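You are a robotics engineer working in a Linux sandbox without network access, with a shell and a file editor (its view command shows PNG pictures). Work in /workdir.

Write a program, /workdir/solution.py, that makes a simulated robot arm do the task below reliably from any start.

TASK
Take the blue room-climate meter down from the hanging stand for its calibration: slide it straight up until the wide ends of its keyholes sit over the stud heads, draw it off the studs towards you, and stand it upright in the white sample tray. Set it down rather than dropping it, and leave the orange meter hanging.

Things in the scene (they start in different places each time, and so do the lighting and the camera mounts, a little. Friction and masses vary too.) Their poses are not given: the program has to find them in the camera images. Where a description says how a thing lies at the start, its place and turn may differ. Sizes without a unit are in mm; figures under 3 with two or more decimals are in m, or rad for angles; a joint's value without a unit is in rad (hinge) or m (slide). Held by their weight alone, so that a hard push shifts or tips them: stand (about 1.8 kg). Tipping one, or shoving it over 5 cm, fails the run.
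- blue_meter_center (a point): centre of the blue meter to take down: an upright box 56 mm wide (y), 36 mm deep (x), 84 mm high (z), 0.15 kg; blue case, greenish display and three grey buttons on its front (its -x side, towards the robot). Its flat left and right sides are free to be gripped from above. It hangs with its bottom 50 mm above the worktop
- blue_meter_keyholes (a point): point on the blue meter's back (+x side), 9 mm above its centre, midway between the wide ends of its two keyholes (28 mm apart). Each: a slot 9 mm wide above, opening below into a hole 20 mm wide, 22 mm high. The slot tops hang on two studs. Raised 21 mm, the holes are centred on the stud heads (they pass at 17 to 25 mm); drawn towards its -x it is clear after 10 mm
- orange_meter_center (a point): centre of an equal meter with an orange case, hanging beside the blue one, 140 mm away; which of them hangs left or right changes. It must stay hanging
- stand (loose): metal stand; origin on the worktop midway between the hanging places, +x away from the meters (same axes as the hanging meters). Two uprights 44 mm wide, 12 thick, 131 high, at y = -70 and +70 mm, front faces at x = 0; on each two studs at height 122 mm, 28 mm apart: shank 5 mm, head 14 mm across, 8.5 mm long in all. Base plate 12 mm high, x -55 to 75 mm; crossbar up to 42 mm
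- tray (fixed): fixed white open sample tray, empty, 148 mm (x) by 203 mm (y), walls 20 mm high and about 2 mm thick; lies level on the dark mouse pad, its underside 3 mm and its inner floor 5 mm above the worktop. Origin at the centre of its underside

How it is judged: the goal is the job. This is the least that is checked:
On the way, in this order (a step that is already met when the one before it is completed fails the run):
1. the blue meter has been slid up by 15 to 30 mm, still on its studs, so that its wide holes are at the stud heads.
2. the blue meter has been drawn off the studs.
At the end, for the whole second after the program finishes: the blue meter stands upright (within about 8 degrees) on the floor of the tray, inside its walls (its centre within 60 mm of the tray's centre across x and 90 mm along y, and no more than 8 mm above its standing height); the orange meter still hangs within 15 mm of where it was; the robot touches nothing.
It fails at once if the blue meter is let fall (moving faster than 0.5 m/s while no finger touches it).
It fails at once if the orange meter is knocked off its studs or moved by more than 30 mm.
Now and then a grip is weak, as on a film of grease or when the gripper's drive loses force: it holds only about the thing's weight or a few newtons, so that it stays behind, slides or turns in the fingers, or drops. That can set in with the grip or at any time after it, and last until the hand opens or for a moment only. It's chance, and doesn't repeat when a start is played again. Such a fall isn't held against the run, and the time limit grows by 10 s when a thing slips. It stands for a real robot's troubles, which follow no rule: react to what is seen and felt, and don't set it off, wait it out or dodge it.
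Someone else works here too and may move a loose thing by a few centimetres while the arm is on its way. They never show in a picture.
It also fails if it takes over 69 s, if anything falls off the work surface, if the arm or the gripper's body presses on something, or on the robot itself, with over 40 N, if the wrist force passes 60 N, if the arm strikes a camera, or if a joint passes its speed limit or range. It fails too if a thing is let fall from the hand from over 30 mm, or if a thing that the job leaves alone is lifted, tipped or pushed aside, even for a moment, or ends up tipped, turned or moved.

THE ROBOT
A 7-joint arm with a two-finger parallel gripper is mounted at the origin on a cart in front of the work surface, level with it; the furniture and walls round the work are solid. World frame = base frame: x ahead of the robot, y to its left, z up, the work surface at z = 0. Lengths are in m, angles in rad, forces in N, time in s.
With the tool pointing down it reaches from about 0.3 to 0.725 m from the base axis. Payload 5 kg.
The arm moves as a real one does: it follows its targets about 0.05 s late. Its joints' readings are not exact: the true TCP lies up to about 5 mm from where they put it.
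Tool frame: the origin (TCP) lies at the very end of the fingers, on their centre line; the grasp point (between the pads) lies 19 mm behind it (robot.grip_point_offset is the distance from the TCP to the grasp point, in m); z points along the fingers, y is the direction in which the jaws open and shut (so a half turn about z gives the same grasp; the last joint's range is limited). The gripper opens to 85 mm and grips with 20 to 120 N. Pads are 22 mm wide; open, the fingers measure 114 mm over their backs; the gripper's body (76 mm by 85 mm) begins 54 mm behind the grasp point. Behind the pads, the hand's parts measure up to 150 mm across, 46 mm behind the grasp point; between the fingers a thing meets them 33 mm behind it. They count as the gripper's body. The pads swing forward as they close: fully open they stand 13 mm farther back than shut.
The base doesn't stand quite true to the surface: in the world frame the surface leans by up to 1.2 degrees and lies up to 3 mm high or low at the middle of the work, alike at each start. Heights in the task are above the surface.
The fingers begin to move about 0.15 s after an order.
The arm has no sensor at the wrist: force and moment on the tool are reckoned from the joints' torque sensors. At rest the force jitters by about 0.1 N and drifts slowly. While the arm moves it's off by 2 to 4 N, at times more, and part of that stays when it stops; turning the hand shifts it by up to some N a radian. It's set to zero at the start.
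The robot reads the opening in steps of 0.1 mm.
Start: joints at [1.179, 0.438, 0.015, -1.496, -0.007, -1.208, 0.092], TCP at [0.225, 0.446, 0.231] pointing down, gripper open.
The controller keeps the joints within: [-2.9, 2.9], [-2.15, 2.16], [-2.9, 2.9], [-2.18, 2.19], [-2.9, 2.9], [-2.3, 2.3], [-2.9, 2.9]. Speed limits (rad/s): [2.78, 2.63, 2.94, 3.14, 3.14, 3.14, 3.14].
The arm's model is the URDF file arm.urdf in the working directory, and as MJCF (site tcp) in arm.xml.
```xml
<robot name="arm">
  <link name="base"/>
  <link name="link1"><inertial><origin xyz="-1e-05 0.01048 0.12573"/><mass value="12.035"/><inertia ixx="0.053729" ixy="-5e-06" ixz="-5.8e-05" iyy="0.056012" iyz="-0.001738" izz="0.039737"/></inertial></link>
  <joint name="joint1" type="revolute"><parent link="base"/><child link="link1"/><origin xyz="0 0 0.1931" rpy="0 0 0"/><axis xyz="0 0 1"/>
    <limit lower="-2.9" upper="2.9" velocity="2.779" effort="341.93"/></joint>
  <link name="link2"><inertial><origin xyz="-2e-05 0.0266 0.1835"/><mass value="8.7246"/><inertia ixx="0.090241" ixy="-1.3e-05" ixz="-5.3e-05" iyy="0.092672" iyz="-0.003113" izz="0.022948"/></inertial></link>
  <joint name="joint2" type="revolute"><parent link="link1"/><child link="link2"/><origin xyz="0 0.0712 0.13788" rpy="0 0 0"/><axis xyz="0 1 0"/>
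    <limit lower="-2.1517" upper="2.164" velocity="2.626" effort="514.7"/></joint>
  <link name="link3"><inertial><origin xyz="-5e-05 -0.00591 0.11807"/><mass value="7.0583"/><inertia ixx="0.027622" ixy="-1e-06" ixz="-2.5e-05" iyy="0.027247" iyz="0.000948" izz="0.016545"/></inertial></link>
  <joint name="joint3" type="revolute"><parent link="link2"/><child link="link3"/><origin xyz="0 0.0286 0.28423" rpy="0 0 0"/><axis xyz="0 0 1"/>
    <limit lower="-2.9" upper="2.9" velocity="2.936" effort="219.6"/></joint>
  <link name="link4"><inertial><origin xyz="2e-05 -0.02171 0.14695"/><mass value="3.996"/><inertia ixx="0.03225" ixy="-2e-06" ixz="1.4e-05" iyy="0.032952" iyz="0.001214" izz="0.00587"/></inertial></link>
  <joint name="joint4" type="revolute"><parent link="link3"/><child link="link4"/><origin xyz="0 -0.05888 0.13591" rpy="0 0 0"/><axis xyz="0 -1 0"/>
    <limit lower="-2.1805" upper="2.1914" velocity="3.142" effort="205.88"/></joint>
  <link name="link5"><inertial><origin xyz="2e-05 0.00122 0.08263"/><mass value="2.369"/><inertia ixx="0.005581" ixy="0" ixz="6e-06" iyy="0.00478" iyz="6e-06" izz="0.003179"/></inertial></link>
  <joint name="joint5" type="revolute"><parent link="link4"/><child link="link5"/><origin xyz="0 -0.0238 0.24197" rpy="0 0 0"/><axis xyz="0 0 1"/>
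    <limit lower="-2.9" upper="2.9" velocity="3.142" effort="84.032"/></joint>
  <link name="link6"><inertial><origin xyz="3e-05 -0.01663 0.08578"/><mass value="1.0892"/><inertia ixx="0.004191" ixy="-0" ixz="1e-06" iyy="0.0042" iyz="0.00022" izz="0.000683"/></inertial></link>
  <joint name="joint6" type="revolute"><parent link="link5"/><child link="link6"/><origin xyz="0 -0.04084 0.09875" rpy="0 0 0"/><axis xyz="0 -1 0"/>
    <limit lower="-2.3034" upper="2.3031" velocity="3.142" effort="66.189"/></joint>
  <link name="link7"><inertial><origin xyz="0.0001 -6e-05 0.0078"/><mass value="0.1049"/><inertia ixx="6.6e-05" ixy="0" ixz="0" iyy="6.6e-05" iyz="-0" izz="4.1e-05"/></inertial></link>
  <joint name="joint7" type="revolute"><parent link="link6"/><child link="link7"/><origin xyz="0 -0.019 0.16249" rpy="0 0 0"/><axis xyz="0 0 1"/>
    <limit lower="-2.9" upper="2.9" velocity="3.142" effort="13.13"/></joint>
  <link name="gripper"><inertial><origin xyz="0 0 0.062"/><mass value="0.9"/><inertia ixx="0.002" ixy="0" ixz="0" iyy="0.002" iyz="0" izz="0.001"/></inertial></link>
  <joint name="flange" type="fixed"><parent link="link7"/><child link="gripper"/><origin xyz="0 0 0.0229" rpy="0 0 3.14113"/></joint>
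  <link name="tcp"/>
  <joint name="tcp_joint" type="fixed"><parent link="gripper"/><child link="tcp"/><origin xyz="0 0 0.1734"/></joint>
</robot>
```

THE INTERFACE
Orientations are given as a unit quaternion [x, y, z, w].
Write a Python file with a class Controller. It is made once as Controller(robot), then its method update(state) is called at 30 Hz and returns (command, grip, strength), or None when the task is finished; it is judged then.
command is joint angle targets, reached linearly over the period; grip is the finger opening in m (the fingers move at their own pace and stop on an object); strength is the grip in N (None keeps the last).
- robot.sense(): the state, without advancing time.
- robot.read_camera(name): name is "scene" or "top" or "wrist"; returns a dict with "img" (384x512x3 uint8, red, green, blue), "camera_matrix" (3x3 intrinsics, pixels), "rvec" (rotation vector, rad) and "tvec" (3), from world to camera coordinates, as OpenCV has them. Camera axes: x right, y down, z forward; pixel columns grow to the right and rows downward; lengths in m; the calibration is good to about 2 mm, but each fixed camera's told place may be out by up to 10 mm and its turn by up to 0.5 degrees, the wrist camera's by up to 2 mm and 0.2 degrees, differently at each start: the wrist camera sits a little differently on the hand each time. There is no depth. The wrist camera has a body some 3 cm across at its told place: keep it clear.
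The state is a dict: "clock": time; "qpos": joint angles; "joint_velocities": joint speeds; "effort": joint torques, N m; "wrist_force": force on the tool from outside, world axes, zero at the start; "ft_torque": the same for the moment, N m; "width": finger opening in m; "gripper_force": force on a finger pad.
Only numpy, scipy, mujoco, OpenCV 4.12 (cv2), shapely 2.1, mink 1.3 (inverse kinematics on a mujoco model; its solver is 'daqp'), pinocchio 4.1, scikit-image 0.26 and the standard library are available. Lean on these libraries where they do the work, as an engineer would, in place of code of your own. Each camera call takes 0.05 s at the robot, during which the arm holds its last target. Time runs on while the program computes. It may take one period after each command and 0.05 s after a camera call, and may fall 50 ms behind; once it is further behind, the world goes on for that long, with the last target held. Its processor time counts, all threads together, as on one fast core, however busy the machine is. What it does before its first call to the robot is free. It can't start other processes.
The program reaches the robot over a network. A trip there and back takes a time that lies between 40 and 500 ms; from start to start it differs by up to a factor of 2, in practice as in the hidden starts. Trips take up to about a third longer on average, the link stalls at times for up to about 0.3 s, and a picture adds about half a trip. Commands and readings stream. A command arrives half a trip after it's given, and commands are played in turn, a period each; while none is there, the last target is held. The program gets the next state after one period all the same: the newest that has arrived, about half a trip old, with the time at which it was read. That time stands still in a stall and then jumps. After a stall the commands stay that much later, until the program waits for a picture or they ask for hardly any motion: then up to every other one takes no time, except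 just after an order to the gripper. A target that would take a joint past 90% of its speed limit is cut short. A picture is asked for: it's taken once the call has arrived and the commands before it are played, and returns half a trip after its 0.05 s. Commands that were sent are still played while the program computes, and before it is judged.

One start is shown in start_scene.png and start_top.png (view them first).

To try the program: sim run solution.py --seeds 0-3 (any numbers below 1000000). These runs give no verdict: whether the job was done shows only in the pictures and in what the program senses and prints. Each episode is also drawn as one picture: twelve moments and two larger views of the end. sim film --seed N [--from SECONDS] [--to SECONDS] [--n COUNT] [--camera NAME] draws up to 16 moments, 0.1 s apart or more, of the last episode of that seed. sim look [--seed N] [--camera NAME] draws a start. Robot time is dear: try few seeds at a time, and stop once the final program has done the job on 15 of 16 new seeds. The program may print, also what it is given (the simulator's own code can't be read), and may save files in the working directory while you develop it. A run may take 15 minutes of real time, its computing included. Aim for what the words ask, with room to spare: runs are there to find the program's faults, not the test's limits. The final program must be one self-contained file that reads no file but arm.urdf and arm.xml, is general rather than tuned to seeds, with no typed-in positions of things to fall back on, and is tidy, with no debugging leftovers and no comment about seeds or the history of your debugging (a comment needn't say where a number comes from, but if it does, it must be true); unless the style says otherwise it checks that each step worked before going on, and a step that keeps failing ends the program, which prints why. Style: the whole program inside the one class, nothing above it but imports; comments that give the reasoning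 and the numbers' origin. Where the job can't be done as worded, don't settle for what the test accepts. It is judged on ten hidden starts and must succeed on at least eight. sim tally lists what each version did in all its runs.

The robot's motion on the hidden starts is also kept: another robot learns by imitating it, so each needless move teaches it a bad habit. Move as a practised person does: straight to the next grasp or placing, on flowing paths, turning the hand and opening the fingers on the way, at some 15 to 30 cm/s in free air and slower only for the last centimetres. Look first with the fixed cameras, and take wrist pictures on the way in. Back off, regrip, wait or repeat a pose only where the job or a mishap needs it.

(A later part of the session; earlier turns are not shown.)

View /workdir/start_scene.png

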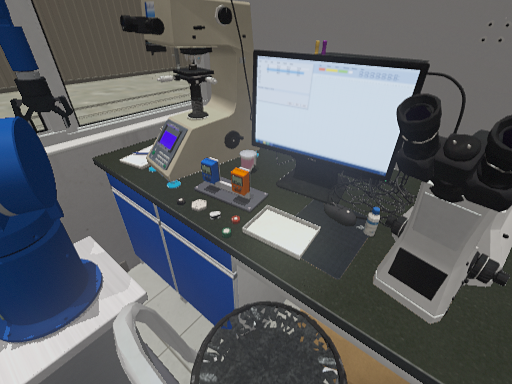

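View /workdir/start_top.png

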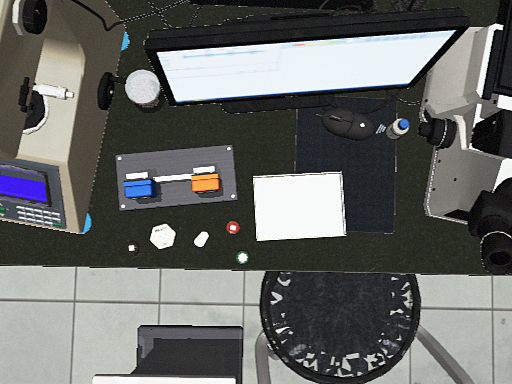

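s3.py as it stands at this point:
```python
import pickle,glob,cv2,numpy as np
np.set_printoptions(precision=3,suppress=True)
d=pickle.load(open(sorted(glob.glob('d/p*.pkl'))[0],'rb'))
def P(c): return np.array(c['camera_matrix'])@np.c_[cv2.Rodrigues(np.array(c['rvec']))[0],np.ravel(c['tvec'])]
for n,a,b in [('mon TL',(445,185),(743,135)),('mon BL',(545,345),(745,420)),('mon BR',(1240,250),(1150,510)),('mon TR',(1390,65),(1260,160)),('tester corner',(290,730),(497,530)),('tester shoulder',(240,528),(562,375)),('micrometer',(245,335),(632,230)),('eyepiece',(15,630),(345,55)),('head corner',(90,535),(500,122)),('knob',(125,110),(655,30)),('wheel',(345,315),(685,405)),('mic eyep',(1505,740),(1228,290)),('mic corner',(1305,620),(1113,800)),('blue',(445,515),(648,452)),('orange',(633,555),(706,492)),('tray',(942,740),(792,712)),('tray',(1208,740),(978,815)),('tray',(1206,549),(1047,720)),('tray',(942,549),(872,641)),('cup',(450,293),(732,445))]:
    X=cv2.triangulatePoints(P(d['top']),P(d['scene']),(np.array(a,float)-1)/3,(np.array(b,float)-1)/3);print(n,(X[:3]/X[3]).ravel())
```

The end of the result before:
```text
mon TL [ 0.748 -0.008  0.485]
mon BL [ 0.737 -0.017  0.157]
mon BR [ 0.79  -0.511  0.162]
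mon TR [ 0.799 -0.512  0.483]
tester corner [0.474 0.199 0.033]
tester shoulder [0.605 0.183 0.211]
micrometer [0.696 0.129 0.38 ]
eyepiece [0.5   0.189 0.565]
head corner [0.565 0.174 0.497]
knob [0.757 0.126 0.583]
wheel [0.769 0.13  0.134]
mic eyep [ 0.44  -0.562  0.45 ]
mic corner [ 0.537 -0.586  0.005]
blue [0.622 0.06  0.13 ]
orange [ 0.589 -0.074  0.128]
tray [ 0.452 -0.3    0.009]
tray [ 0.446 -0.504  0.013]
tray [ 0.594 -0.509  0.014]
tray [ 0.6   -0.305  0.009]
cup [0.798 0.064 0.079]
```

```bash
cd /workdir; cat > probe2.py <<'E'
import numpy as np, pickle, time, os, cv2, mujoco, mink
from scipy.spatial.transform import Rotation as Rot
class Controller:
    def __init__(s, robot):
        s.r=robot; s.m=mujoco.MjModel.from_xml_path('arm.xml'); s.c=mink.Configuration(s.m)
        s.t=mink.FrameTask('tcp','site',1,0.5); s.p=mink.PostureTask(s.m,cost=[0,0,.02,0,0,0,0])
        s.g=s.run(); s.grip=.085; s.log=[]; s.pics=[]
    def update(s,st):
        s.st=st; s.log.append((st,s.c.q.copy())); return next(s.g,None)
    def R(s,y): return Rot.from_euler('z',y).as_matrix()@np.diag([1,-1,-1.])
    def ik(s,p,y,j3):
        s.t.set_target(mink.SE3.from_rotation_and_translation(mink.SO3.from_matrix(s.R(y)),p)); s.p.set_target(np.array([0,0,j3,0,0,0,0.]))
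        for _ in range(3): s.c.integrate_inplace(mink.solve_ik(s.c,[s.t,s.p],1,'daqp',1e-6),1)
        return s.c.q.copy(),s.grip,40
    def mv(s,p,y,T,ctl=None,j3=None):
        p0,y0,j0=s.pos,s.yaw,s.j3; j3=j0 if j3 is None else j3; ctl=(p0+p)/2 if ctl is None else np.array(ctl)
        n=int(T*30)
        for i in range(1,n+1):
            u=i/n;u=u**3*(10-15*u+6*u*u)
            yield s.ik((1-u)**2*p0+2*u*(1-u)*ctl+u*u*p,y0+(y-y0)*u,j0+(j3-j0)*u)
        s.pos,s.yaw,s.j3=p,y,j3
    def wait(s,n):
        for _ in range(n): yield s.c.q.copy(),s.grip,40
    def pic(s,n='wrist'):
        c=s.r.read_camera(n); c['n']=n; c['q']=s.c.q.copy(); c['st']=s.r.sense(); s.pics.append(c); return c
    def run(s):
        s.c.update(s.st['qpos']); T=s.c.get_transform_frame_to_world('tcp','site'); s.pos=T.translation(); R=T.rotation().as_matrix(); s.yaw=np.arctan2(R[1,0],R[0,0]); s.j3=s.st['qpos'][2]
        c=s.pic('top'); h=cv2.cvtColor(c['img'],cv2.COLOR_RGB2HSV); R=cv2.Rodrigues(np.array(c['rvec']))[0]; o=-R.T@np.ravel(c['tvec'])
        def find(lo,hi):
            m=cv2.inRange(h,lo,hi); m[:130]=0;m[240:]=0;m[:,100:][:,230:]=0;m[:,:100]=0
            n,l,st,ce=cv2.connectedComponentsWithStats(m); k=1+st[1:,4].argmax(); d=R.T@np.linalg.solve(c['camera_matrix'],[*ce[k],1]); return o+d*(0.115-o[2])/d[2]
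        b=find((100,130,60),(118,255,255)); g=find((8,130,100),(28,255,255)); d=(b-g)*np.sign(b[1]-g[1]); y=np.arctan2(-d[0],d[1]); print(b,g,y)
        yield from s.mv(np.r_[b[:2],.21],y,3.2,[.3,b[1],.2],-0.5)
        s.pic(); yield from s.wait(10); s.pic(); s.pic('scene'); s.pic('top')
        yield from s.mv(np.r_[b[:2],.165],y,.8)
        s.pic(); yield from s.wait(5); s.pic()
        print(s.c.q)
        yield from s.mv(np.r_[.52,-.35,.165],0,2.5,[.45,-.1,.2],0)
        s.pic()
        pickle.dump((s.pics,s.log),open(f'd/w{b[0]:.3f}.pkl','wb'))
E
sim run probe2.py --seeds 0-1; ls d pics
```

```text
seed 0: ran (10.11 s)
  peaks (forces smoothed over 0.04 s; joint_speed as a share of its limit): {'wrist_N': 0.93, 'joint_speed': 0.44}
  printed:
    [ 0.5710202  -0.14956827  0.115     ] [ 0.61272912 -0.0136988   0.115     ] -0.29784615816652393
    [ 0.03684386  0.88727179 -0.5        -1.08067475  0.40070362 -1.26290546
     -0.12474672]
seed 1: stopped at 2.84 s: the arm or the gripper's body pressed on something with over 40 N (arm wrist1 on hardness_tester_c20) (2.84 s)
  peaks (forces smoothed over 0.04 s; joint_speed as a share of its limit): {'wrist_N': 3.92, 'joint_speed': 0.2}
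  printed:
    [0.5073254  0.07163578 0.115     ] [ 0.54419834 -0.06006732  0.115     ] 0.2729810536647841
seed 0 drawn, picture: /workdir/pics/film_10_0.png
seed 1 drawn, picture: /workdir/pics/film_10_1.png
2 run
d:
p1799221203.582_456568.pkl
p1799221203.589_172523.pkl
p1799221204.462_987253.pkl
p1799221204.598_369075.pkl
p1799221208.610_791284.pkl
p1799221208.769_379661.pkl
p1799221209.560_791466.pkl
p1799221209.879_736943.pkl
w0.571.pkl

pics:
a.png
film_10_0.png
film_10_1.png
look_1.png
look_2.png
scene.png
top.png
```

View /workdir/pics/film_10_1.png

```bash
cd /workdir; cat > s4.py <<'E'
import pickle,glob,cv2,numpy as np
P,L=pickle.load(open('d/w0.571.pkl','rb'))
ims=[P[i]['img'] for i in (2,6,7,3)]
cv2.imwrite('pics/a.png',cv2.resize(np.vstack([np.hstack(ims[:2]),np.hstack(ims[2:])])[...,::-1],None,fx=1.8,fy=1.8,interpolation=cv2.INTER_CUBIC))
for p in P: print(p['n'],p.keys(),p['st']['clock'],np.round(p['tvec'],4),np.round(p['st']['qpos']-p['q'],4))
E
python s4.py; sim film --seed 1 --camera foo
```

View /workdir/pics/a.png

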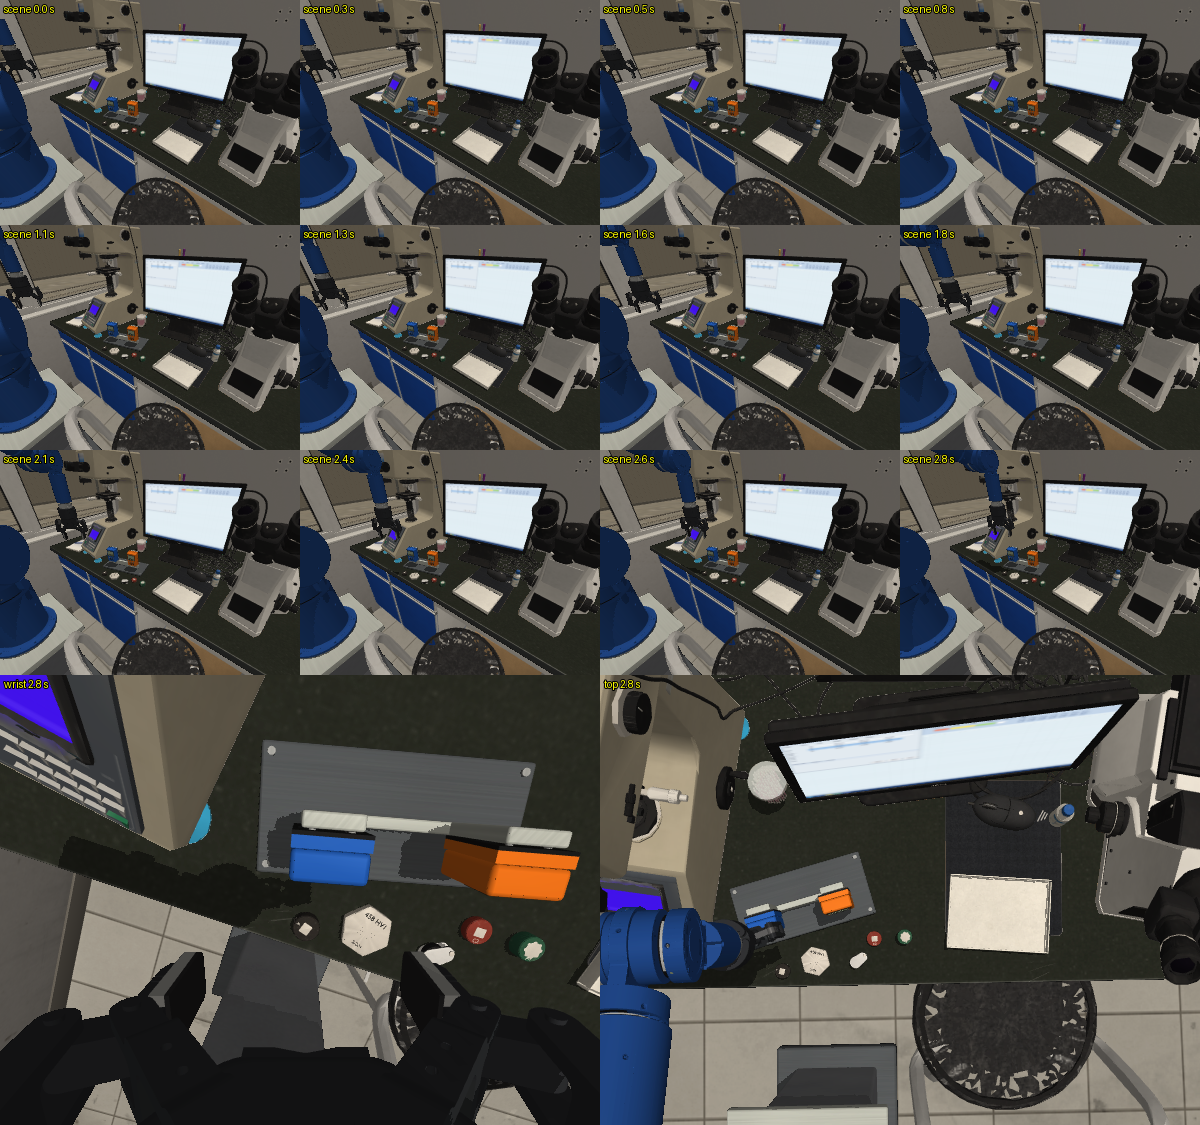

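```text
top dict_keys(['img', 'camera_matrix', 'rvec', 'tvec', 'n', 'q', 'st']) 0.175 [-0.1661  0.59    1.3434] [ 0. -0. -0. -0.  0.  0. -0.]
wrist dict_keys(['img', 'camera_matrix', 'rvec', 'tvec', 'n', 'q', 'st']) 3.6083 [0.026  0.5415 0.5119] [ 0.0002 -0.0018  0.0007 -0.0019 -0.0003  0.0011 -0.0002]
wrist dict_keys(['img', 'camera_matrix', 'rvec', 'tvec', 'n', 'q', 'st']) 4.1667 [0.0263 0.5409 0.5122] [ 0.0002  0.0004 -0.0006 -0.0001 -0.      0.0001 -0.    ]
scene dict_keys(['img', 'camera_matrix', 'rvec', 'tvec', 'n', 'q', 'st']) 4.3833 [-0.4887  0.2588  0.6069] [ 0.0002  0.0004 -0.0011 -0.     -0.      0.     -0.    ]
top dict_keys(['img', 'camera_matrix', 'rvec', 'tvec', 'n', 'q', 'st']) 4.5917 [-0.1661  0.59    1.3434] [ 0.0002  0.0004 -0.0011 -0.     -0.      0.     -0.    ]
wrist dict_keys(['img', 'camera_matrix', 'rvec', 'tvec', 'n', 'q', 'st']) 5.625 [0.026  0.5518 0.4692] [-0.0002  0.0017 -0.0011 -0.0001  0.0001 -0.0004  0.0002]
wrist dict_keys(['img', 'camera_matrix', 'rvec', 'tvec', 'n', 'q', 'st']) 6.025 [0.0257 0.5523 0.4689] [-0.0002  0.0017 -0.0011 -0.0001  0.0001 -0.0001  0.    ]
wrist dict_keys(['img', 'camera_matrix', 'rvec', 'tvec', 'n', 'q', 'st']) 8.7583 [-0.3484  0.4862  0.4502] [ 0.0018 -0.002  -0.0001 -0.0026  0.0003  0.0016 -0.    ]
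refused: cameras: scene, top, wrist
```

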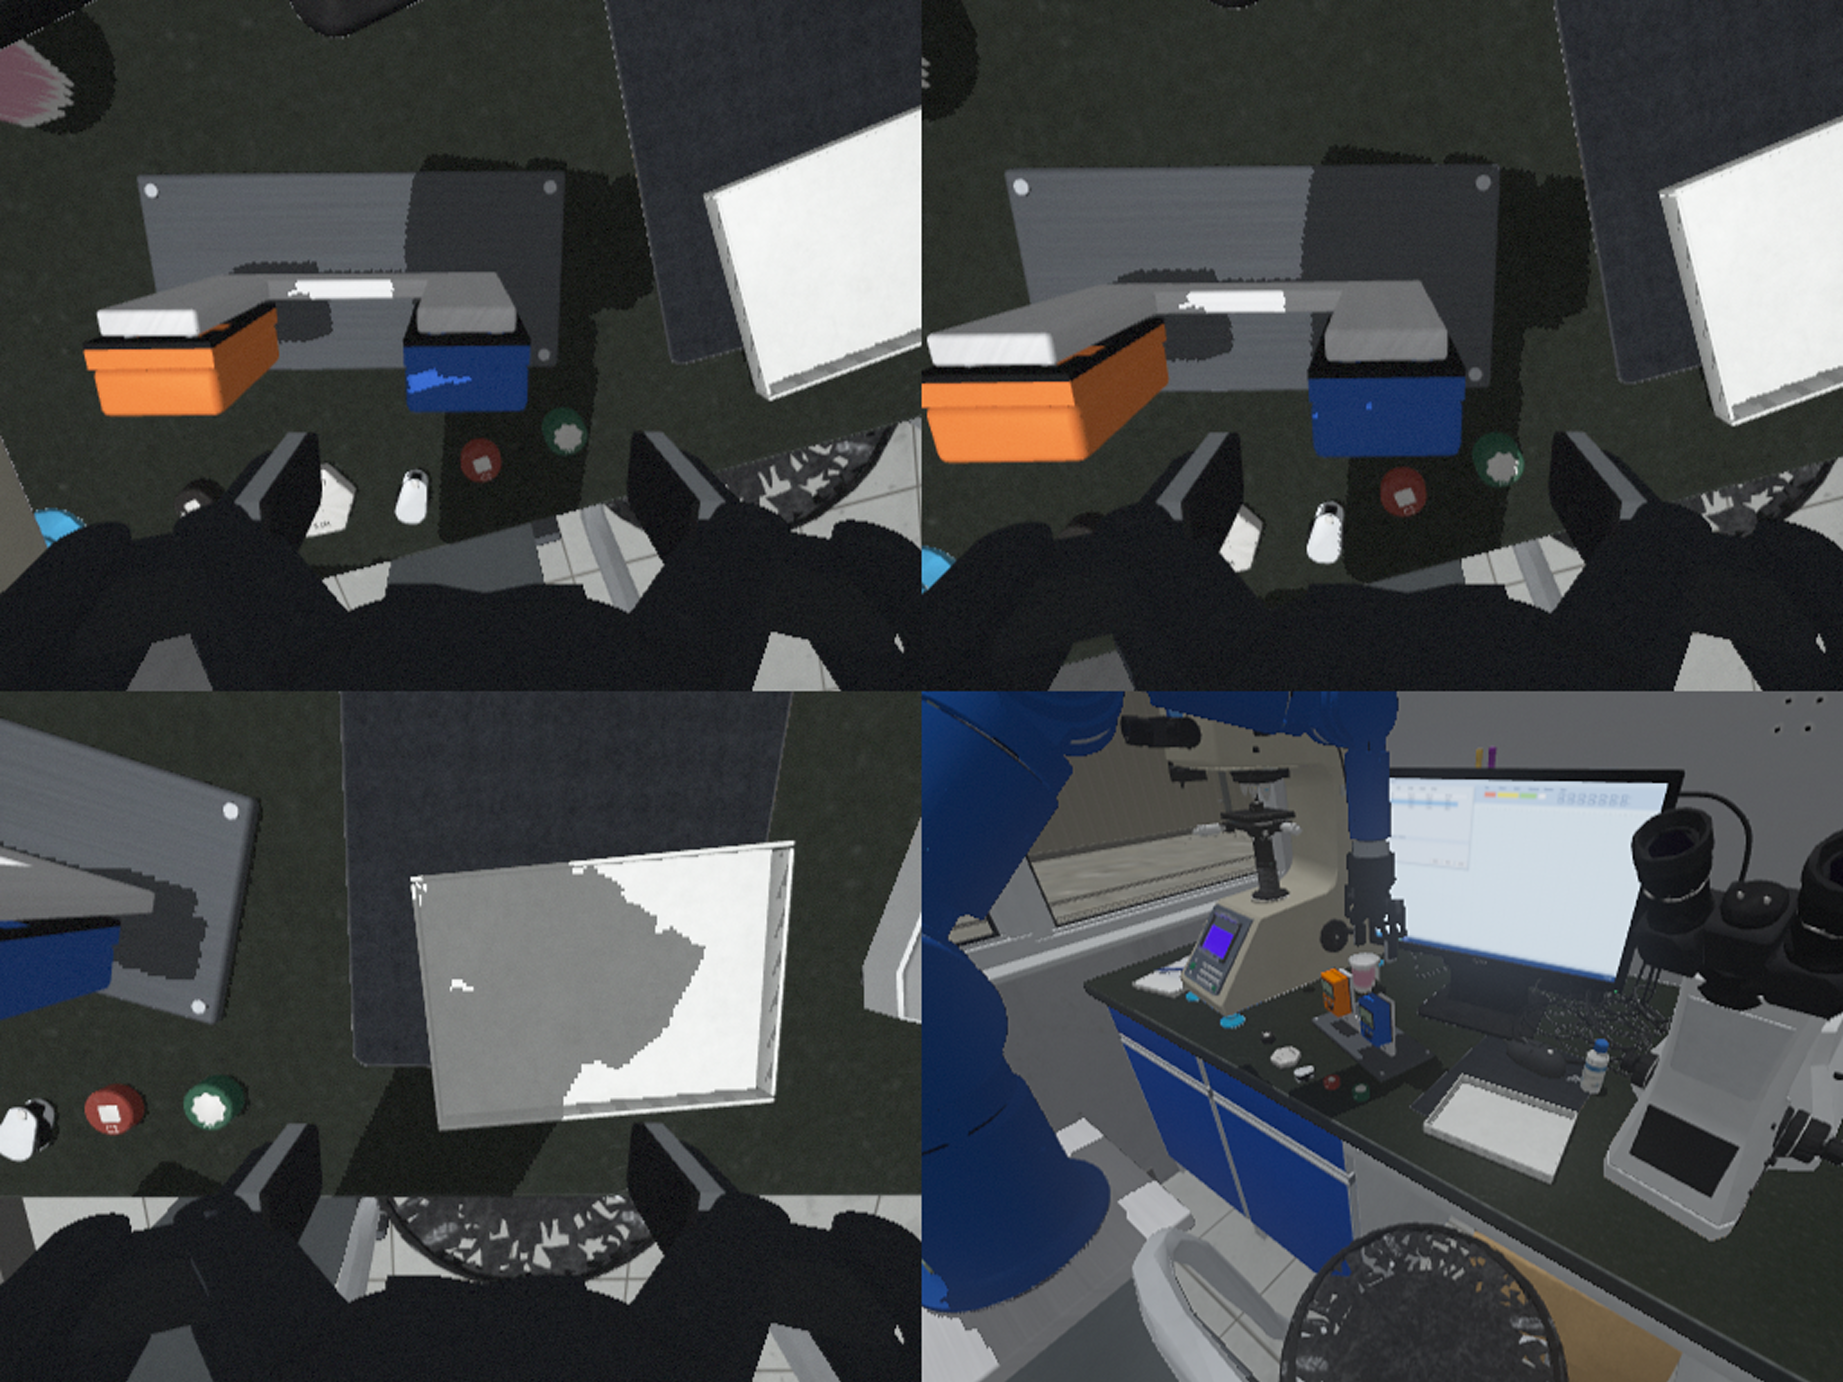

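```bash
cd /workdir; python - <<'E'
import re
s=open('probe2.py').read()
s=s[:s.index("        c=s.pic('top')")]+'''        s.pic('top'); s.pic('scene')
        s.tilt=0
        yield from s.mv(np.r_[.36,.1,.25],0,2.2,[.28,.2,.25],0)
        s.pic('top'); s.pic('scene')
        yield from s.mv(np.r_[.5,-.1,.2],0,1.5,[.38,-.05,.25],0)
        s.pic('top'); s.pic('scene')
        q0=s.c.q.copy()
        # aim the wrist camera at the eyepiece
        for p in ([.50,-.1,.45],[.52,-.06,.62]):
            z=np.array([.5,.25,.55])-p; z/=np.linalg.norm(z); x=np.array([1.,0,0]); x-=z*(x@z); x/=np.linalg.norm(x)
            R1=Rot.from_matrix(np.c_[x,np.cross(z,x),z]); T=s.c.get_transform_frame_to_world('tcp','site'); R0=Rot.from_matrix(T.rotation().as_matrix()); p0=T.translation()
            for i in range(1,91):
                u=i/90;u=u*u*(3-2*u); Rm=(R0*Rot.from_rotvec((R0.inv()*R1).as_rotvec()*u)).as_matrix(); s.R=lambda y:Rm
                yield s.ik(p0+(p-p0)*u,0,s.c.q[2])
            yield from s.wait(4); s.pic(); s.pic('top'); s.pic('scene')
        pickle.dump((s.pics,s.log),open('d/eye.pkl','wb'))
'''
open('probe3.py','w').write(s)
E
cat > dry.py <<'E'
import numpy as np, probe3, pickle
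pickle.dump=lambda *a:None
class R:
    def read_camera(s,n): return {}
    def sense(s): return {}
c=probe3.Controller(R()); st={'qpos':np.array([1.179, 0.438, 0.015, -1.496, -0.007, -1.208, 0.092])};i=0
while (o:=c.update(st)):
    i+=1
    if i%20==0: print(i,o[0].round(2),c.c.data.xpos[6].round(2),c.c.data.xpos[4].round(2))
E
python dry.py
```

```text
20 [ 1.07  0.3   0.01 -1.68 -0.   -1.16  0.17] [0.23 0.38 0.6 ] [0.02 0.13 0.73]
40 [ 0.63  0.11  0.   -1.89 -0.   -1.14  0.29] [0.3  0.19 0.61] [0.01 0.06 0.75]
60 [ 0.39  0.14  0.   -1.85 -0.   -1.15  0.38] [0.35 0.12 0.61] [0.04 0.06 0.75]
80 [ 0.25  0.14  0.   -1.85 -0.   -1.15  0.25] [0.37 0.07 0.61] [0.05 0.05 0.75]
100 [-0.1   0.43  0.   -1.58 -0.   -1.13 -0.1 ] [ 0.48 -0.07  0.57] [0.18 0.02 0.71]
120 [-0.15  0.49  0.   -1.48  0.06 -1.18 -0.17] [ 0.5  -0.1   0.57] [0.2  0.01 0.7 ]
140 [-0.41  0.59 -0.   -1.2   0.41 -1.55 -0.46] [ 0.51 -0.24  0.59] [ 0.23 -0.05  0.68]
160 [-0.66  0.85  0.   -0.85  0.88 -2.05 -0.48] [ 0.51 -0.4   0.54] [ 0.27 -0.16  0.61]
180 [-0.75  1.04  0.   -0.77  1.38 -2.3  -0.3 ] [ 0.51 -0.46  0.43] [ 0.29 -0.22  0.55]
200 [-0.82  1.05  0.15 -0.88  1.48 -2.3  -0.24] [ 0.5  -0.45  0.37] [ 0.28 -0.24  0.53]
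220 [-0.81  1.03  0.15 -0.86  1.48 -2.3  -0.2 ] [ 0.51 -0.45  0.39] [ 0.28 -0.24  0.54]
240 [-0.79  0.94  0.15 -0.75  1.49 -2.29 -0.06] [ 0.52 -0.45  0.49] [ 0.27 -0.22  0.57]
260 [-0.76  0.9   0.15 -0.51  1.53 -2.29  0.18] [ 0.52 -0.43  0.6 ] [ 0.27 -0.2   0.59]
280 [-0.73  0.93  0.3  -0.14  1.51 -2.3   0.52] [ 0.53 -0.41  0.69] [ 0.29 -0.2   0.57]
```

```bash
cd /workdir; python - <<'E'
s=open('probe3.py').read()
a=s.index("        yield from s.mv(np.r_[.36,.1"); b=s.index("            R1=")
s=s[:a]+'''        for p,z in (([.30,.33,.62],[.8,0,-.75]),([.36,.15,.66],[.7,0,-.75]),([.40,.02,.60],[.7,0.4,-.7]),([.38,0,.25],[0,0,-1.]),([.52,-.1,.2],[0,0,-1.])):
            z=np.array(z)/np.linalg.norm(z); x=np.array([1.,0,0.2]); x-=z*(x@z); x/=np.linalg.norm(x)
'''+s[b:]
s=s.replace('range(1,91)','range(1,61)').replace('i/90','i/60')
open('probe3.py','w').write(s)
E
python dry.py
```

```text
20 [ 1.24  0.2   0.02 -1.58 -0.18 -1.22  0.47] [0.15 0.39 0.68] [-0.01  0.09  0.74]
40 [ 1.43 -0.01  0.02 -1.5  -0.6  -1.47  1.14] [0.06 0.33 0.8 ] [-0.04  0.    0.75]
60 [ 1.51  0.01  0.02 -1.35 -0.82 -1.68  1.39] [0.03 0.33 0.85] [-0.04  0.01  0.75]
80 [ 1.46 -0.05  0.02 -1.37 -0.81 -1.67  1.33] [0.04 0.3  0.86] [-0.04 -0.01  0.75]
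100 [ 1.28 -0.18  0.02 -1.39 -0.74 -1.64  1.12] [0.08 0.22 0.89] [-0.06 -0.06  0.74]
120 [ 1.06 -0.25  0.01 -1.36 -0.64 -1.61  0.91] [0.1  0.16 0.91] [-0.09 -0.07  0.74]
140 [ 0.96 -0.3   0.01 -1.4  -0.57 -1.53  0.86] [0.11 0.13 0.91] [-0.1  -0.08  0.73]
160 [ 0.29 -0.4   0.01 -1.47  0.   -1.29  0.35] [0.14 0.02 0.88] [-0.17 -0.01  0.72]
180 [-0.43 -0.33  0.01 -1.46  0.64 -1.43 -0.23] [ 0.16 -0.09  0.85] [-0.11  0.09  0.73]
200 [-0.45 -0.31  0.01 -1.48  0.64 -1.44 -0.26] [ 0.18 -0.1   0.84] [-0.1   0.09  0.73]
220 [-0.15 -0.2   0.01 -1.66  0.3  -1.31 -0.11] [ 0.25 -0.05  0.77] [-0.08  0.05  0.74]
240 [ 0.06  0.07  0.01 -1.82  0.04 -1.18  0.07] [0.35 0.   0.64] [0.03 0.04 0.75]
260 [ 0.1   0.16  0.01 -1.83 -0.   -1.16  0.11] [0.38 0.02 0.61] [0.06 0.05 0.75]
280 [ 0.01  0.28  0.01 -1.72 -0.   -1.14  0.02] [ 0.43 -0.02  0.59] [0.12 0.04 0.73]
300 [-0.09  0.46  0.01 -1.53 -0.01 -1.15 -0.07] [ 0.5  -0.06  0.57] [0.19 0.02 0.71]
320 [-0.12  0.53  0.01 -1.44 -0.01 -1.17 -0.1 ] [ 0.52 -0.08  0.56] [0.22 0.02 0.69]
```

```bash
cd /workdir; sim run probe3.py --seeds 1; cat > s4.py <<'E'
import pickle,glob,cv2,numpy as np,mujoco
P,L=pickle.load(open('d/eye.pkl','rb'))
m=mujoco.MjModel.from_xml_path('arm.xml');D=mujoco.MjData(m)
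ims=[]
for i in (2,5,8,12,15,16):
    c=P[i]; im=cv2.resize(c['img'][...,::-1],None,fx=2,fy=2,interpolation=cv2.INTER_CUBIC); im=(255*(im/255)**.7).astype(np.uint8)
    D.qpos[:]=c['q'];mujoco.mj_kinematics(m,D)
    if c['n']!='wrist':
      for b in (5,6,7):
        u=cv2.projectPoints(D.xpos[b][None],np.array(c['rvec']),np.array(c['tvec']),np.array(c['camera_matrix']),None)[0].ravel()*2
        cv2.circle(im,tuple(u.astype(int)),3,(0,0,255),-1); print(i,b,D.xpos[b].round(3),u.round())
    ims.append(im)
cv2.imwrite('pics/a.png',np.vstack([np.hstack(ims[:2]),np.hstack(ims[2:4])]))
cv2.imwrite('pics/b.png',np.hstack(ims[4:]))
E
python s4.py
```

View /workdir/pics/a.png

View /workdir/pics/b.png

```text
seed 1: ran (16.53 s)
  peaks (forces smoothed over 0.04 s; joint_speed as a share of its limit): {'wrist_N': 0.77, 'joint_speed': 0.54}
seed 1 drawn, picture: /workdir/pics/film_11_1.png
1 run
12 5 [0.283 0.049 0.649] [148. 767.]
12 6 [0.378 0.019 0.609] [215. 600.]
12 7 [0.38  0.    0.446] [291. 575.]
15 5 [ 0.436 -0.031  0.598] [296. 506.]
15 6 [ 0.522 -0.081  0.559] [378. 377.]
15 7 [ 0.52  -0.1    0.396] [424. 396.]
16 5 [ 0.436 -0.031  0.598] [327. -14.]
16 6 [ 0.522 -0.081  0.559] [423.  32.]
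16 7 [ 0.52  -0.1    0.396] [444. 181.]
```

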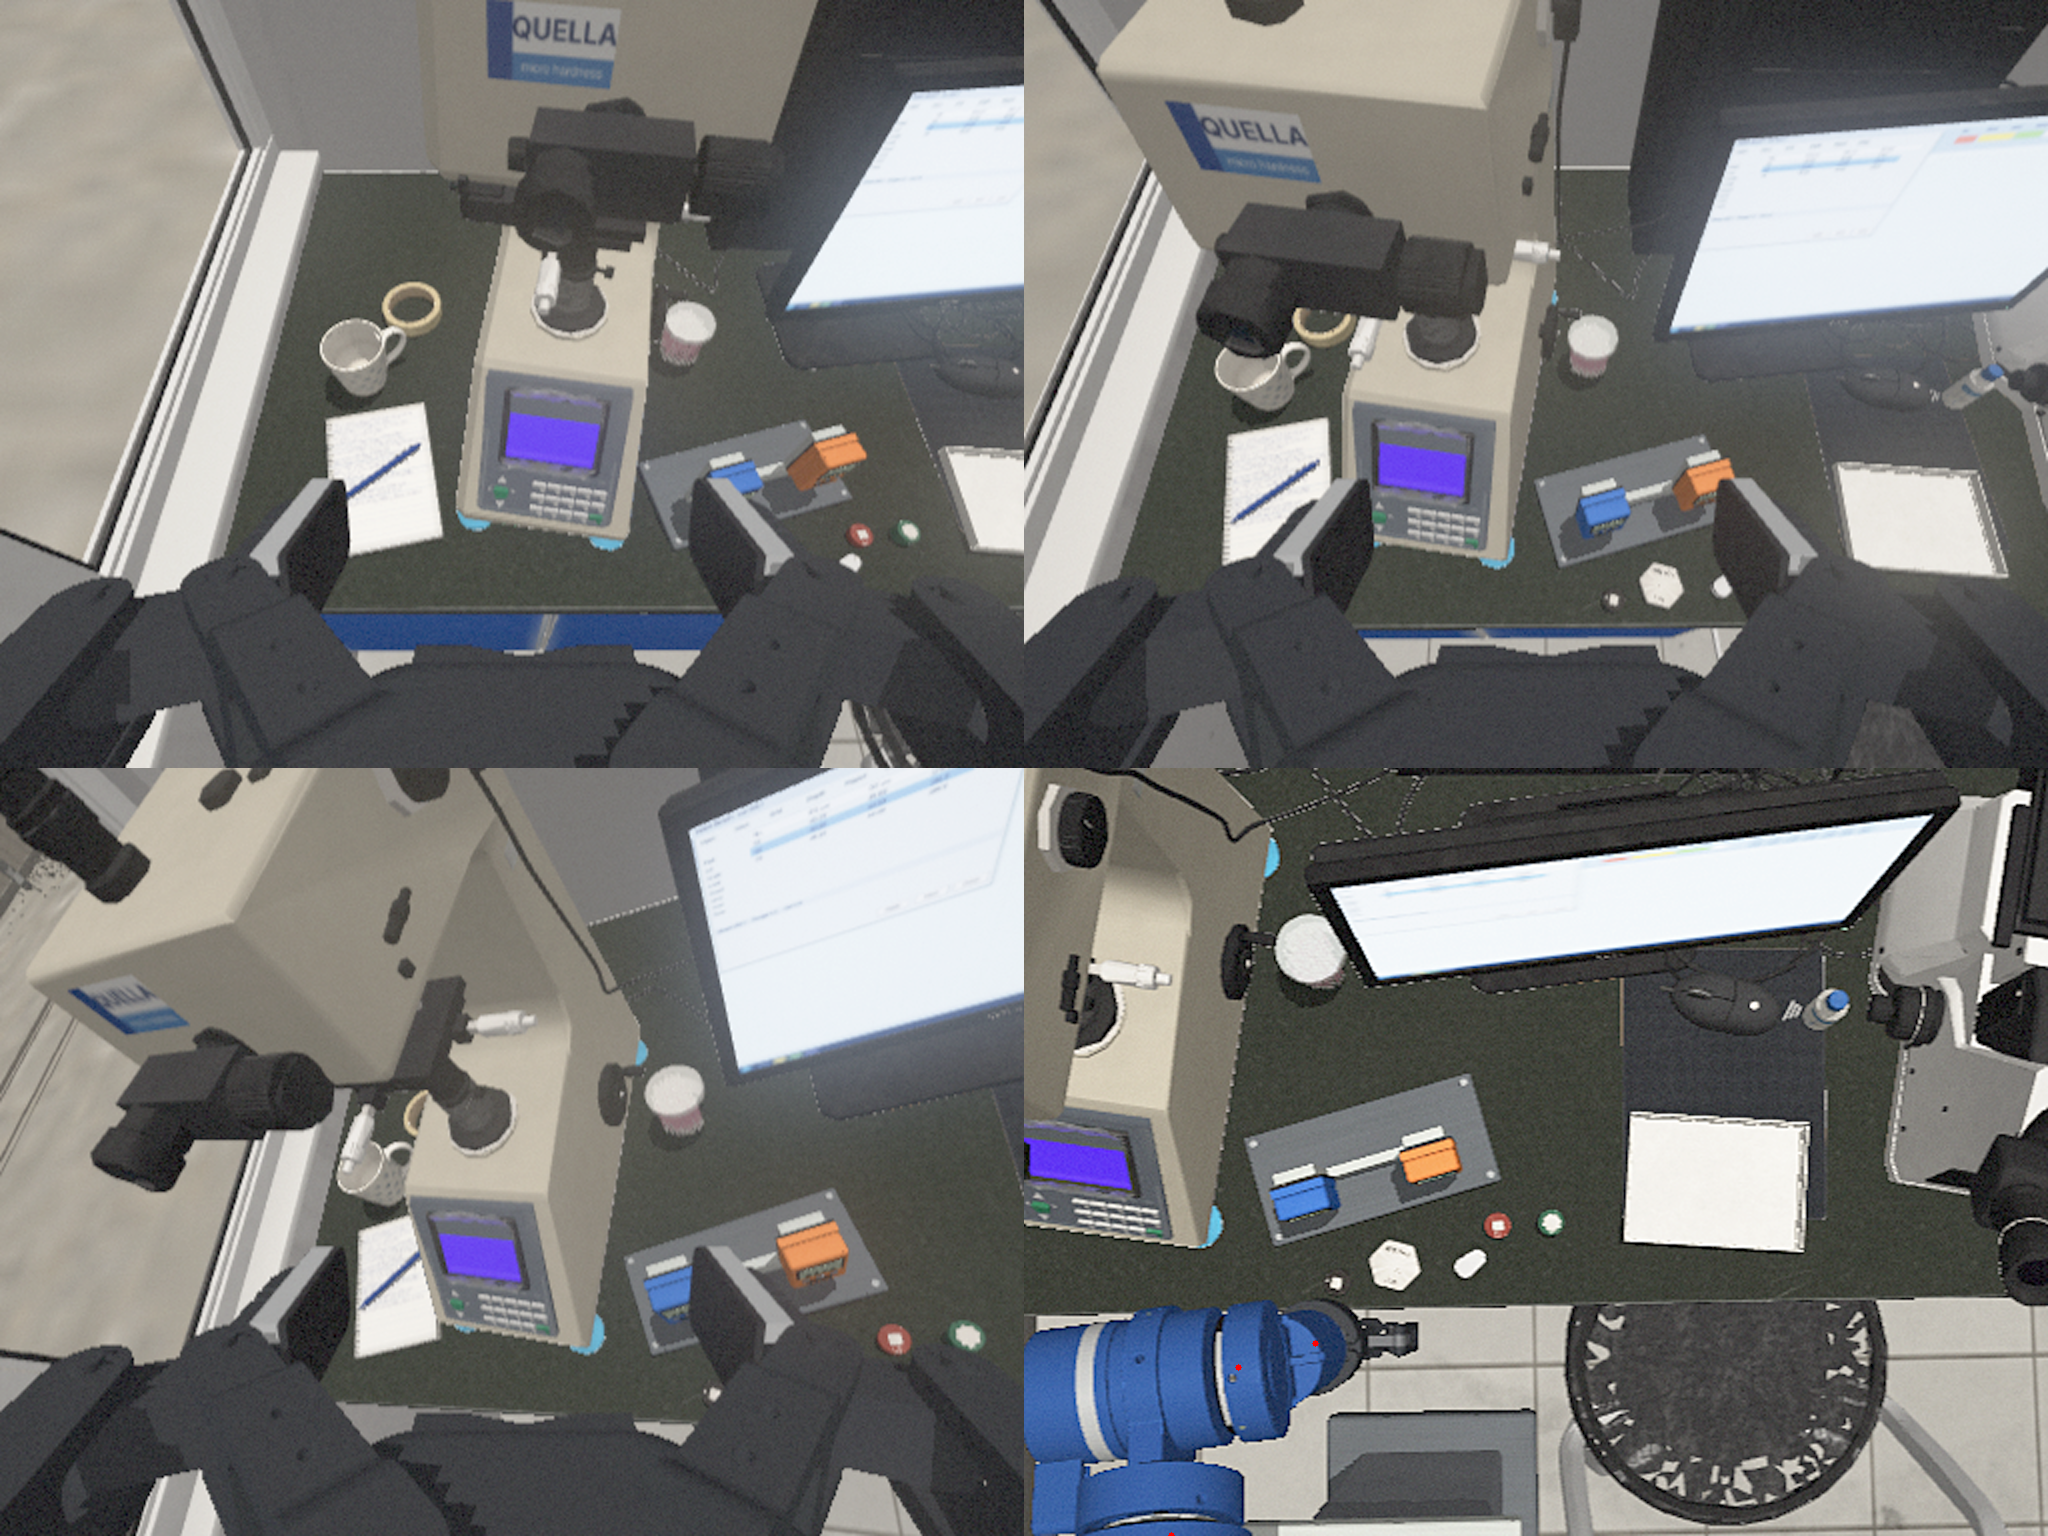

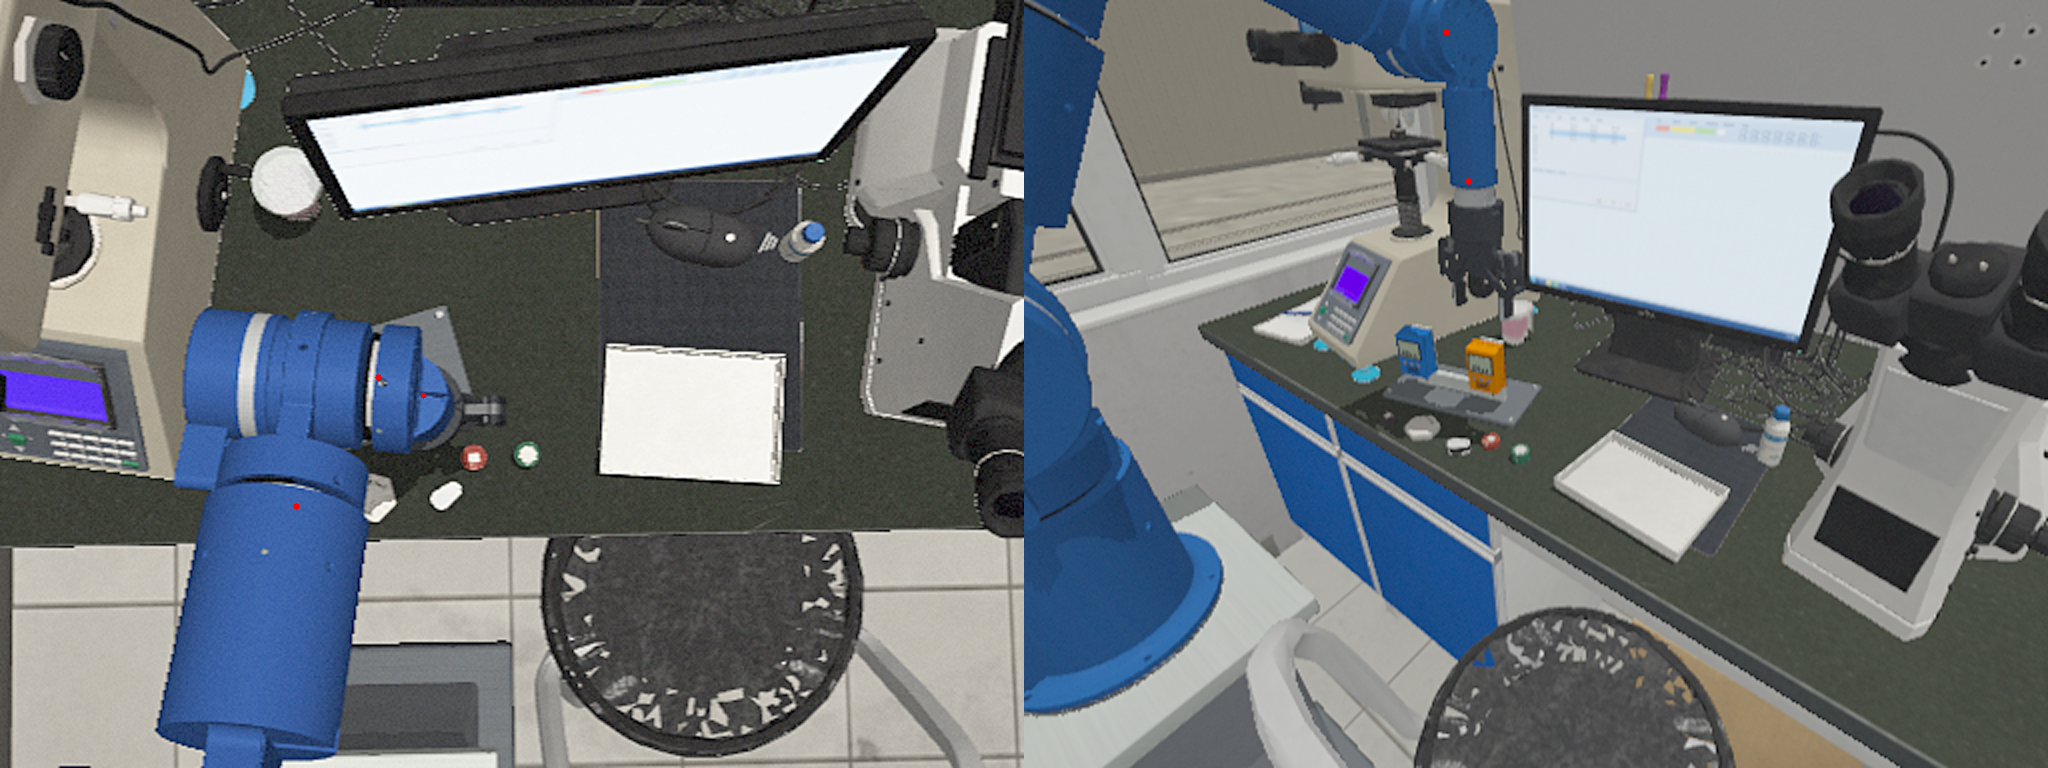

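```bash
cd /workdir; cat > s3.py <<'E'
import pickle,glob,cv2,numpy as np
np.set_printoptions(precision=3,suppress=True)
Ps,L=pickle.load(open('d/eye.pkl','rb'))
def P(c): return np.array(c['camera_matrix'])@np.c_[cv2.Rodrigues(np.array(c['rvec']))[0],np.ravel(c['tvec'])]
for n,o in [('drum',{2:(772,178),5:(455,280),8:(305,327)}),('tip',{2:(553,232),5:(211,335),8:(125,404)}),('headlow',{5:(481,280),8:(345,317)}),('headtop',{5:(461,105),8:(232,152)}),('boxTRfront',{2:(695,155),5:(368,265)}),('boxTRback',{2:(694,120),5:(380,222)}),('micrometer',{5:(535,254),8:(535,252)}),('shoulder',{2:(645,380),5:(488,412),8:(545,422)}),('knobsmall',{5:(503,185),8:(405,200)}),('sideknob',{5:(515,135),8:(397,147)})]:
    A=[]
    for i,u in o.items():
        M=P(Ps[i]);A+=[u[0]/2*M[2]-M[0],u[1]/2*M[2]-M[1]]
    X=np.linalg.svd(np.array(A))[2][-1];print(n,X[:3]/X[3])
import glob
for f in sorted(glob.glob('d/p*.pkl')):
    c=pickle.load(open(f,'rb'))['top'];h=cv2.cvtColor(c['img'],cv2.COLOR_RGB2HSV); R=cv2.Rodrigues(np.array(c['rvec']))[0]; o=-R.T@np.ravel(c['tvec'])
    def find(lo,hi):
        m=cv2.inRange(h,lo,hi); m[:130]=0;m[240:]=0;m[:,330:]=0;m[:,:100]=0
        n,l,st,ce=cv2.connectedComponentsWithStats(m); k=1+st[1:,4].argmax(); d=R.T@np.linalg.solve(c['camera_matrix'],[*ce[k],1]); return o+d*(0.115-o[2])/d[2]
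    b=find((100,130,60),(118,255,255)); g=find((8,130,100),(28,255,255)); d=(b-g)*np.sign(b[1]-g[1]); y=np.arctan2(-d[0],d[1]); print(b,(b+g)/2,y)
E
python s3.py
```

```text
drum [0.517 0.183 0.549]
tip [0.478 0.311 0.552]
headlow [0.528 0.169 0.536]
headtop [0.568 0.176 0.623]
boxTRfront [0.52  0.23  0.561]
boxTRback [0.55  0.226 0.563]
micrometer [0.683 0.128 0.382]
shoulder [0.595 0.181 0.214]
knobsmall [0.624 0.157 0.522]
sideknob [0.642 0.148 0.547]
[0.623 0.065 0.115] [ 0.606 -0.004  0.115] -0.24634151593113437
[0.507 0.072 0.115] [0.526 0.006 0.115] 0.2729810536647841
[ 0.571 -0.15   0.115] [ 0.592 -0.082  0.115] -0.29784615816652393
[ 0.576 -0.065  0.115] [ 0.58  -0.135  0.115] 0.051059845988253846
[ 0.629 -0.011  0.115] [ 0.62  -0.079  0.115] -0.1298905414397088
[0.553 0.022 0.115] [ 0.572 -0.045  0.115] 0.27858419802638085
[0.606 0.031 0.115] [ 0.602 -0.038  0.115] -0.06638448949439504
[ 0.552 -0.183  0.115] [ 0.564 -0.114  0.115] -0.16070400061191478
```

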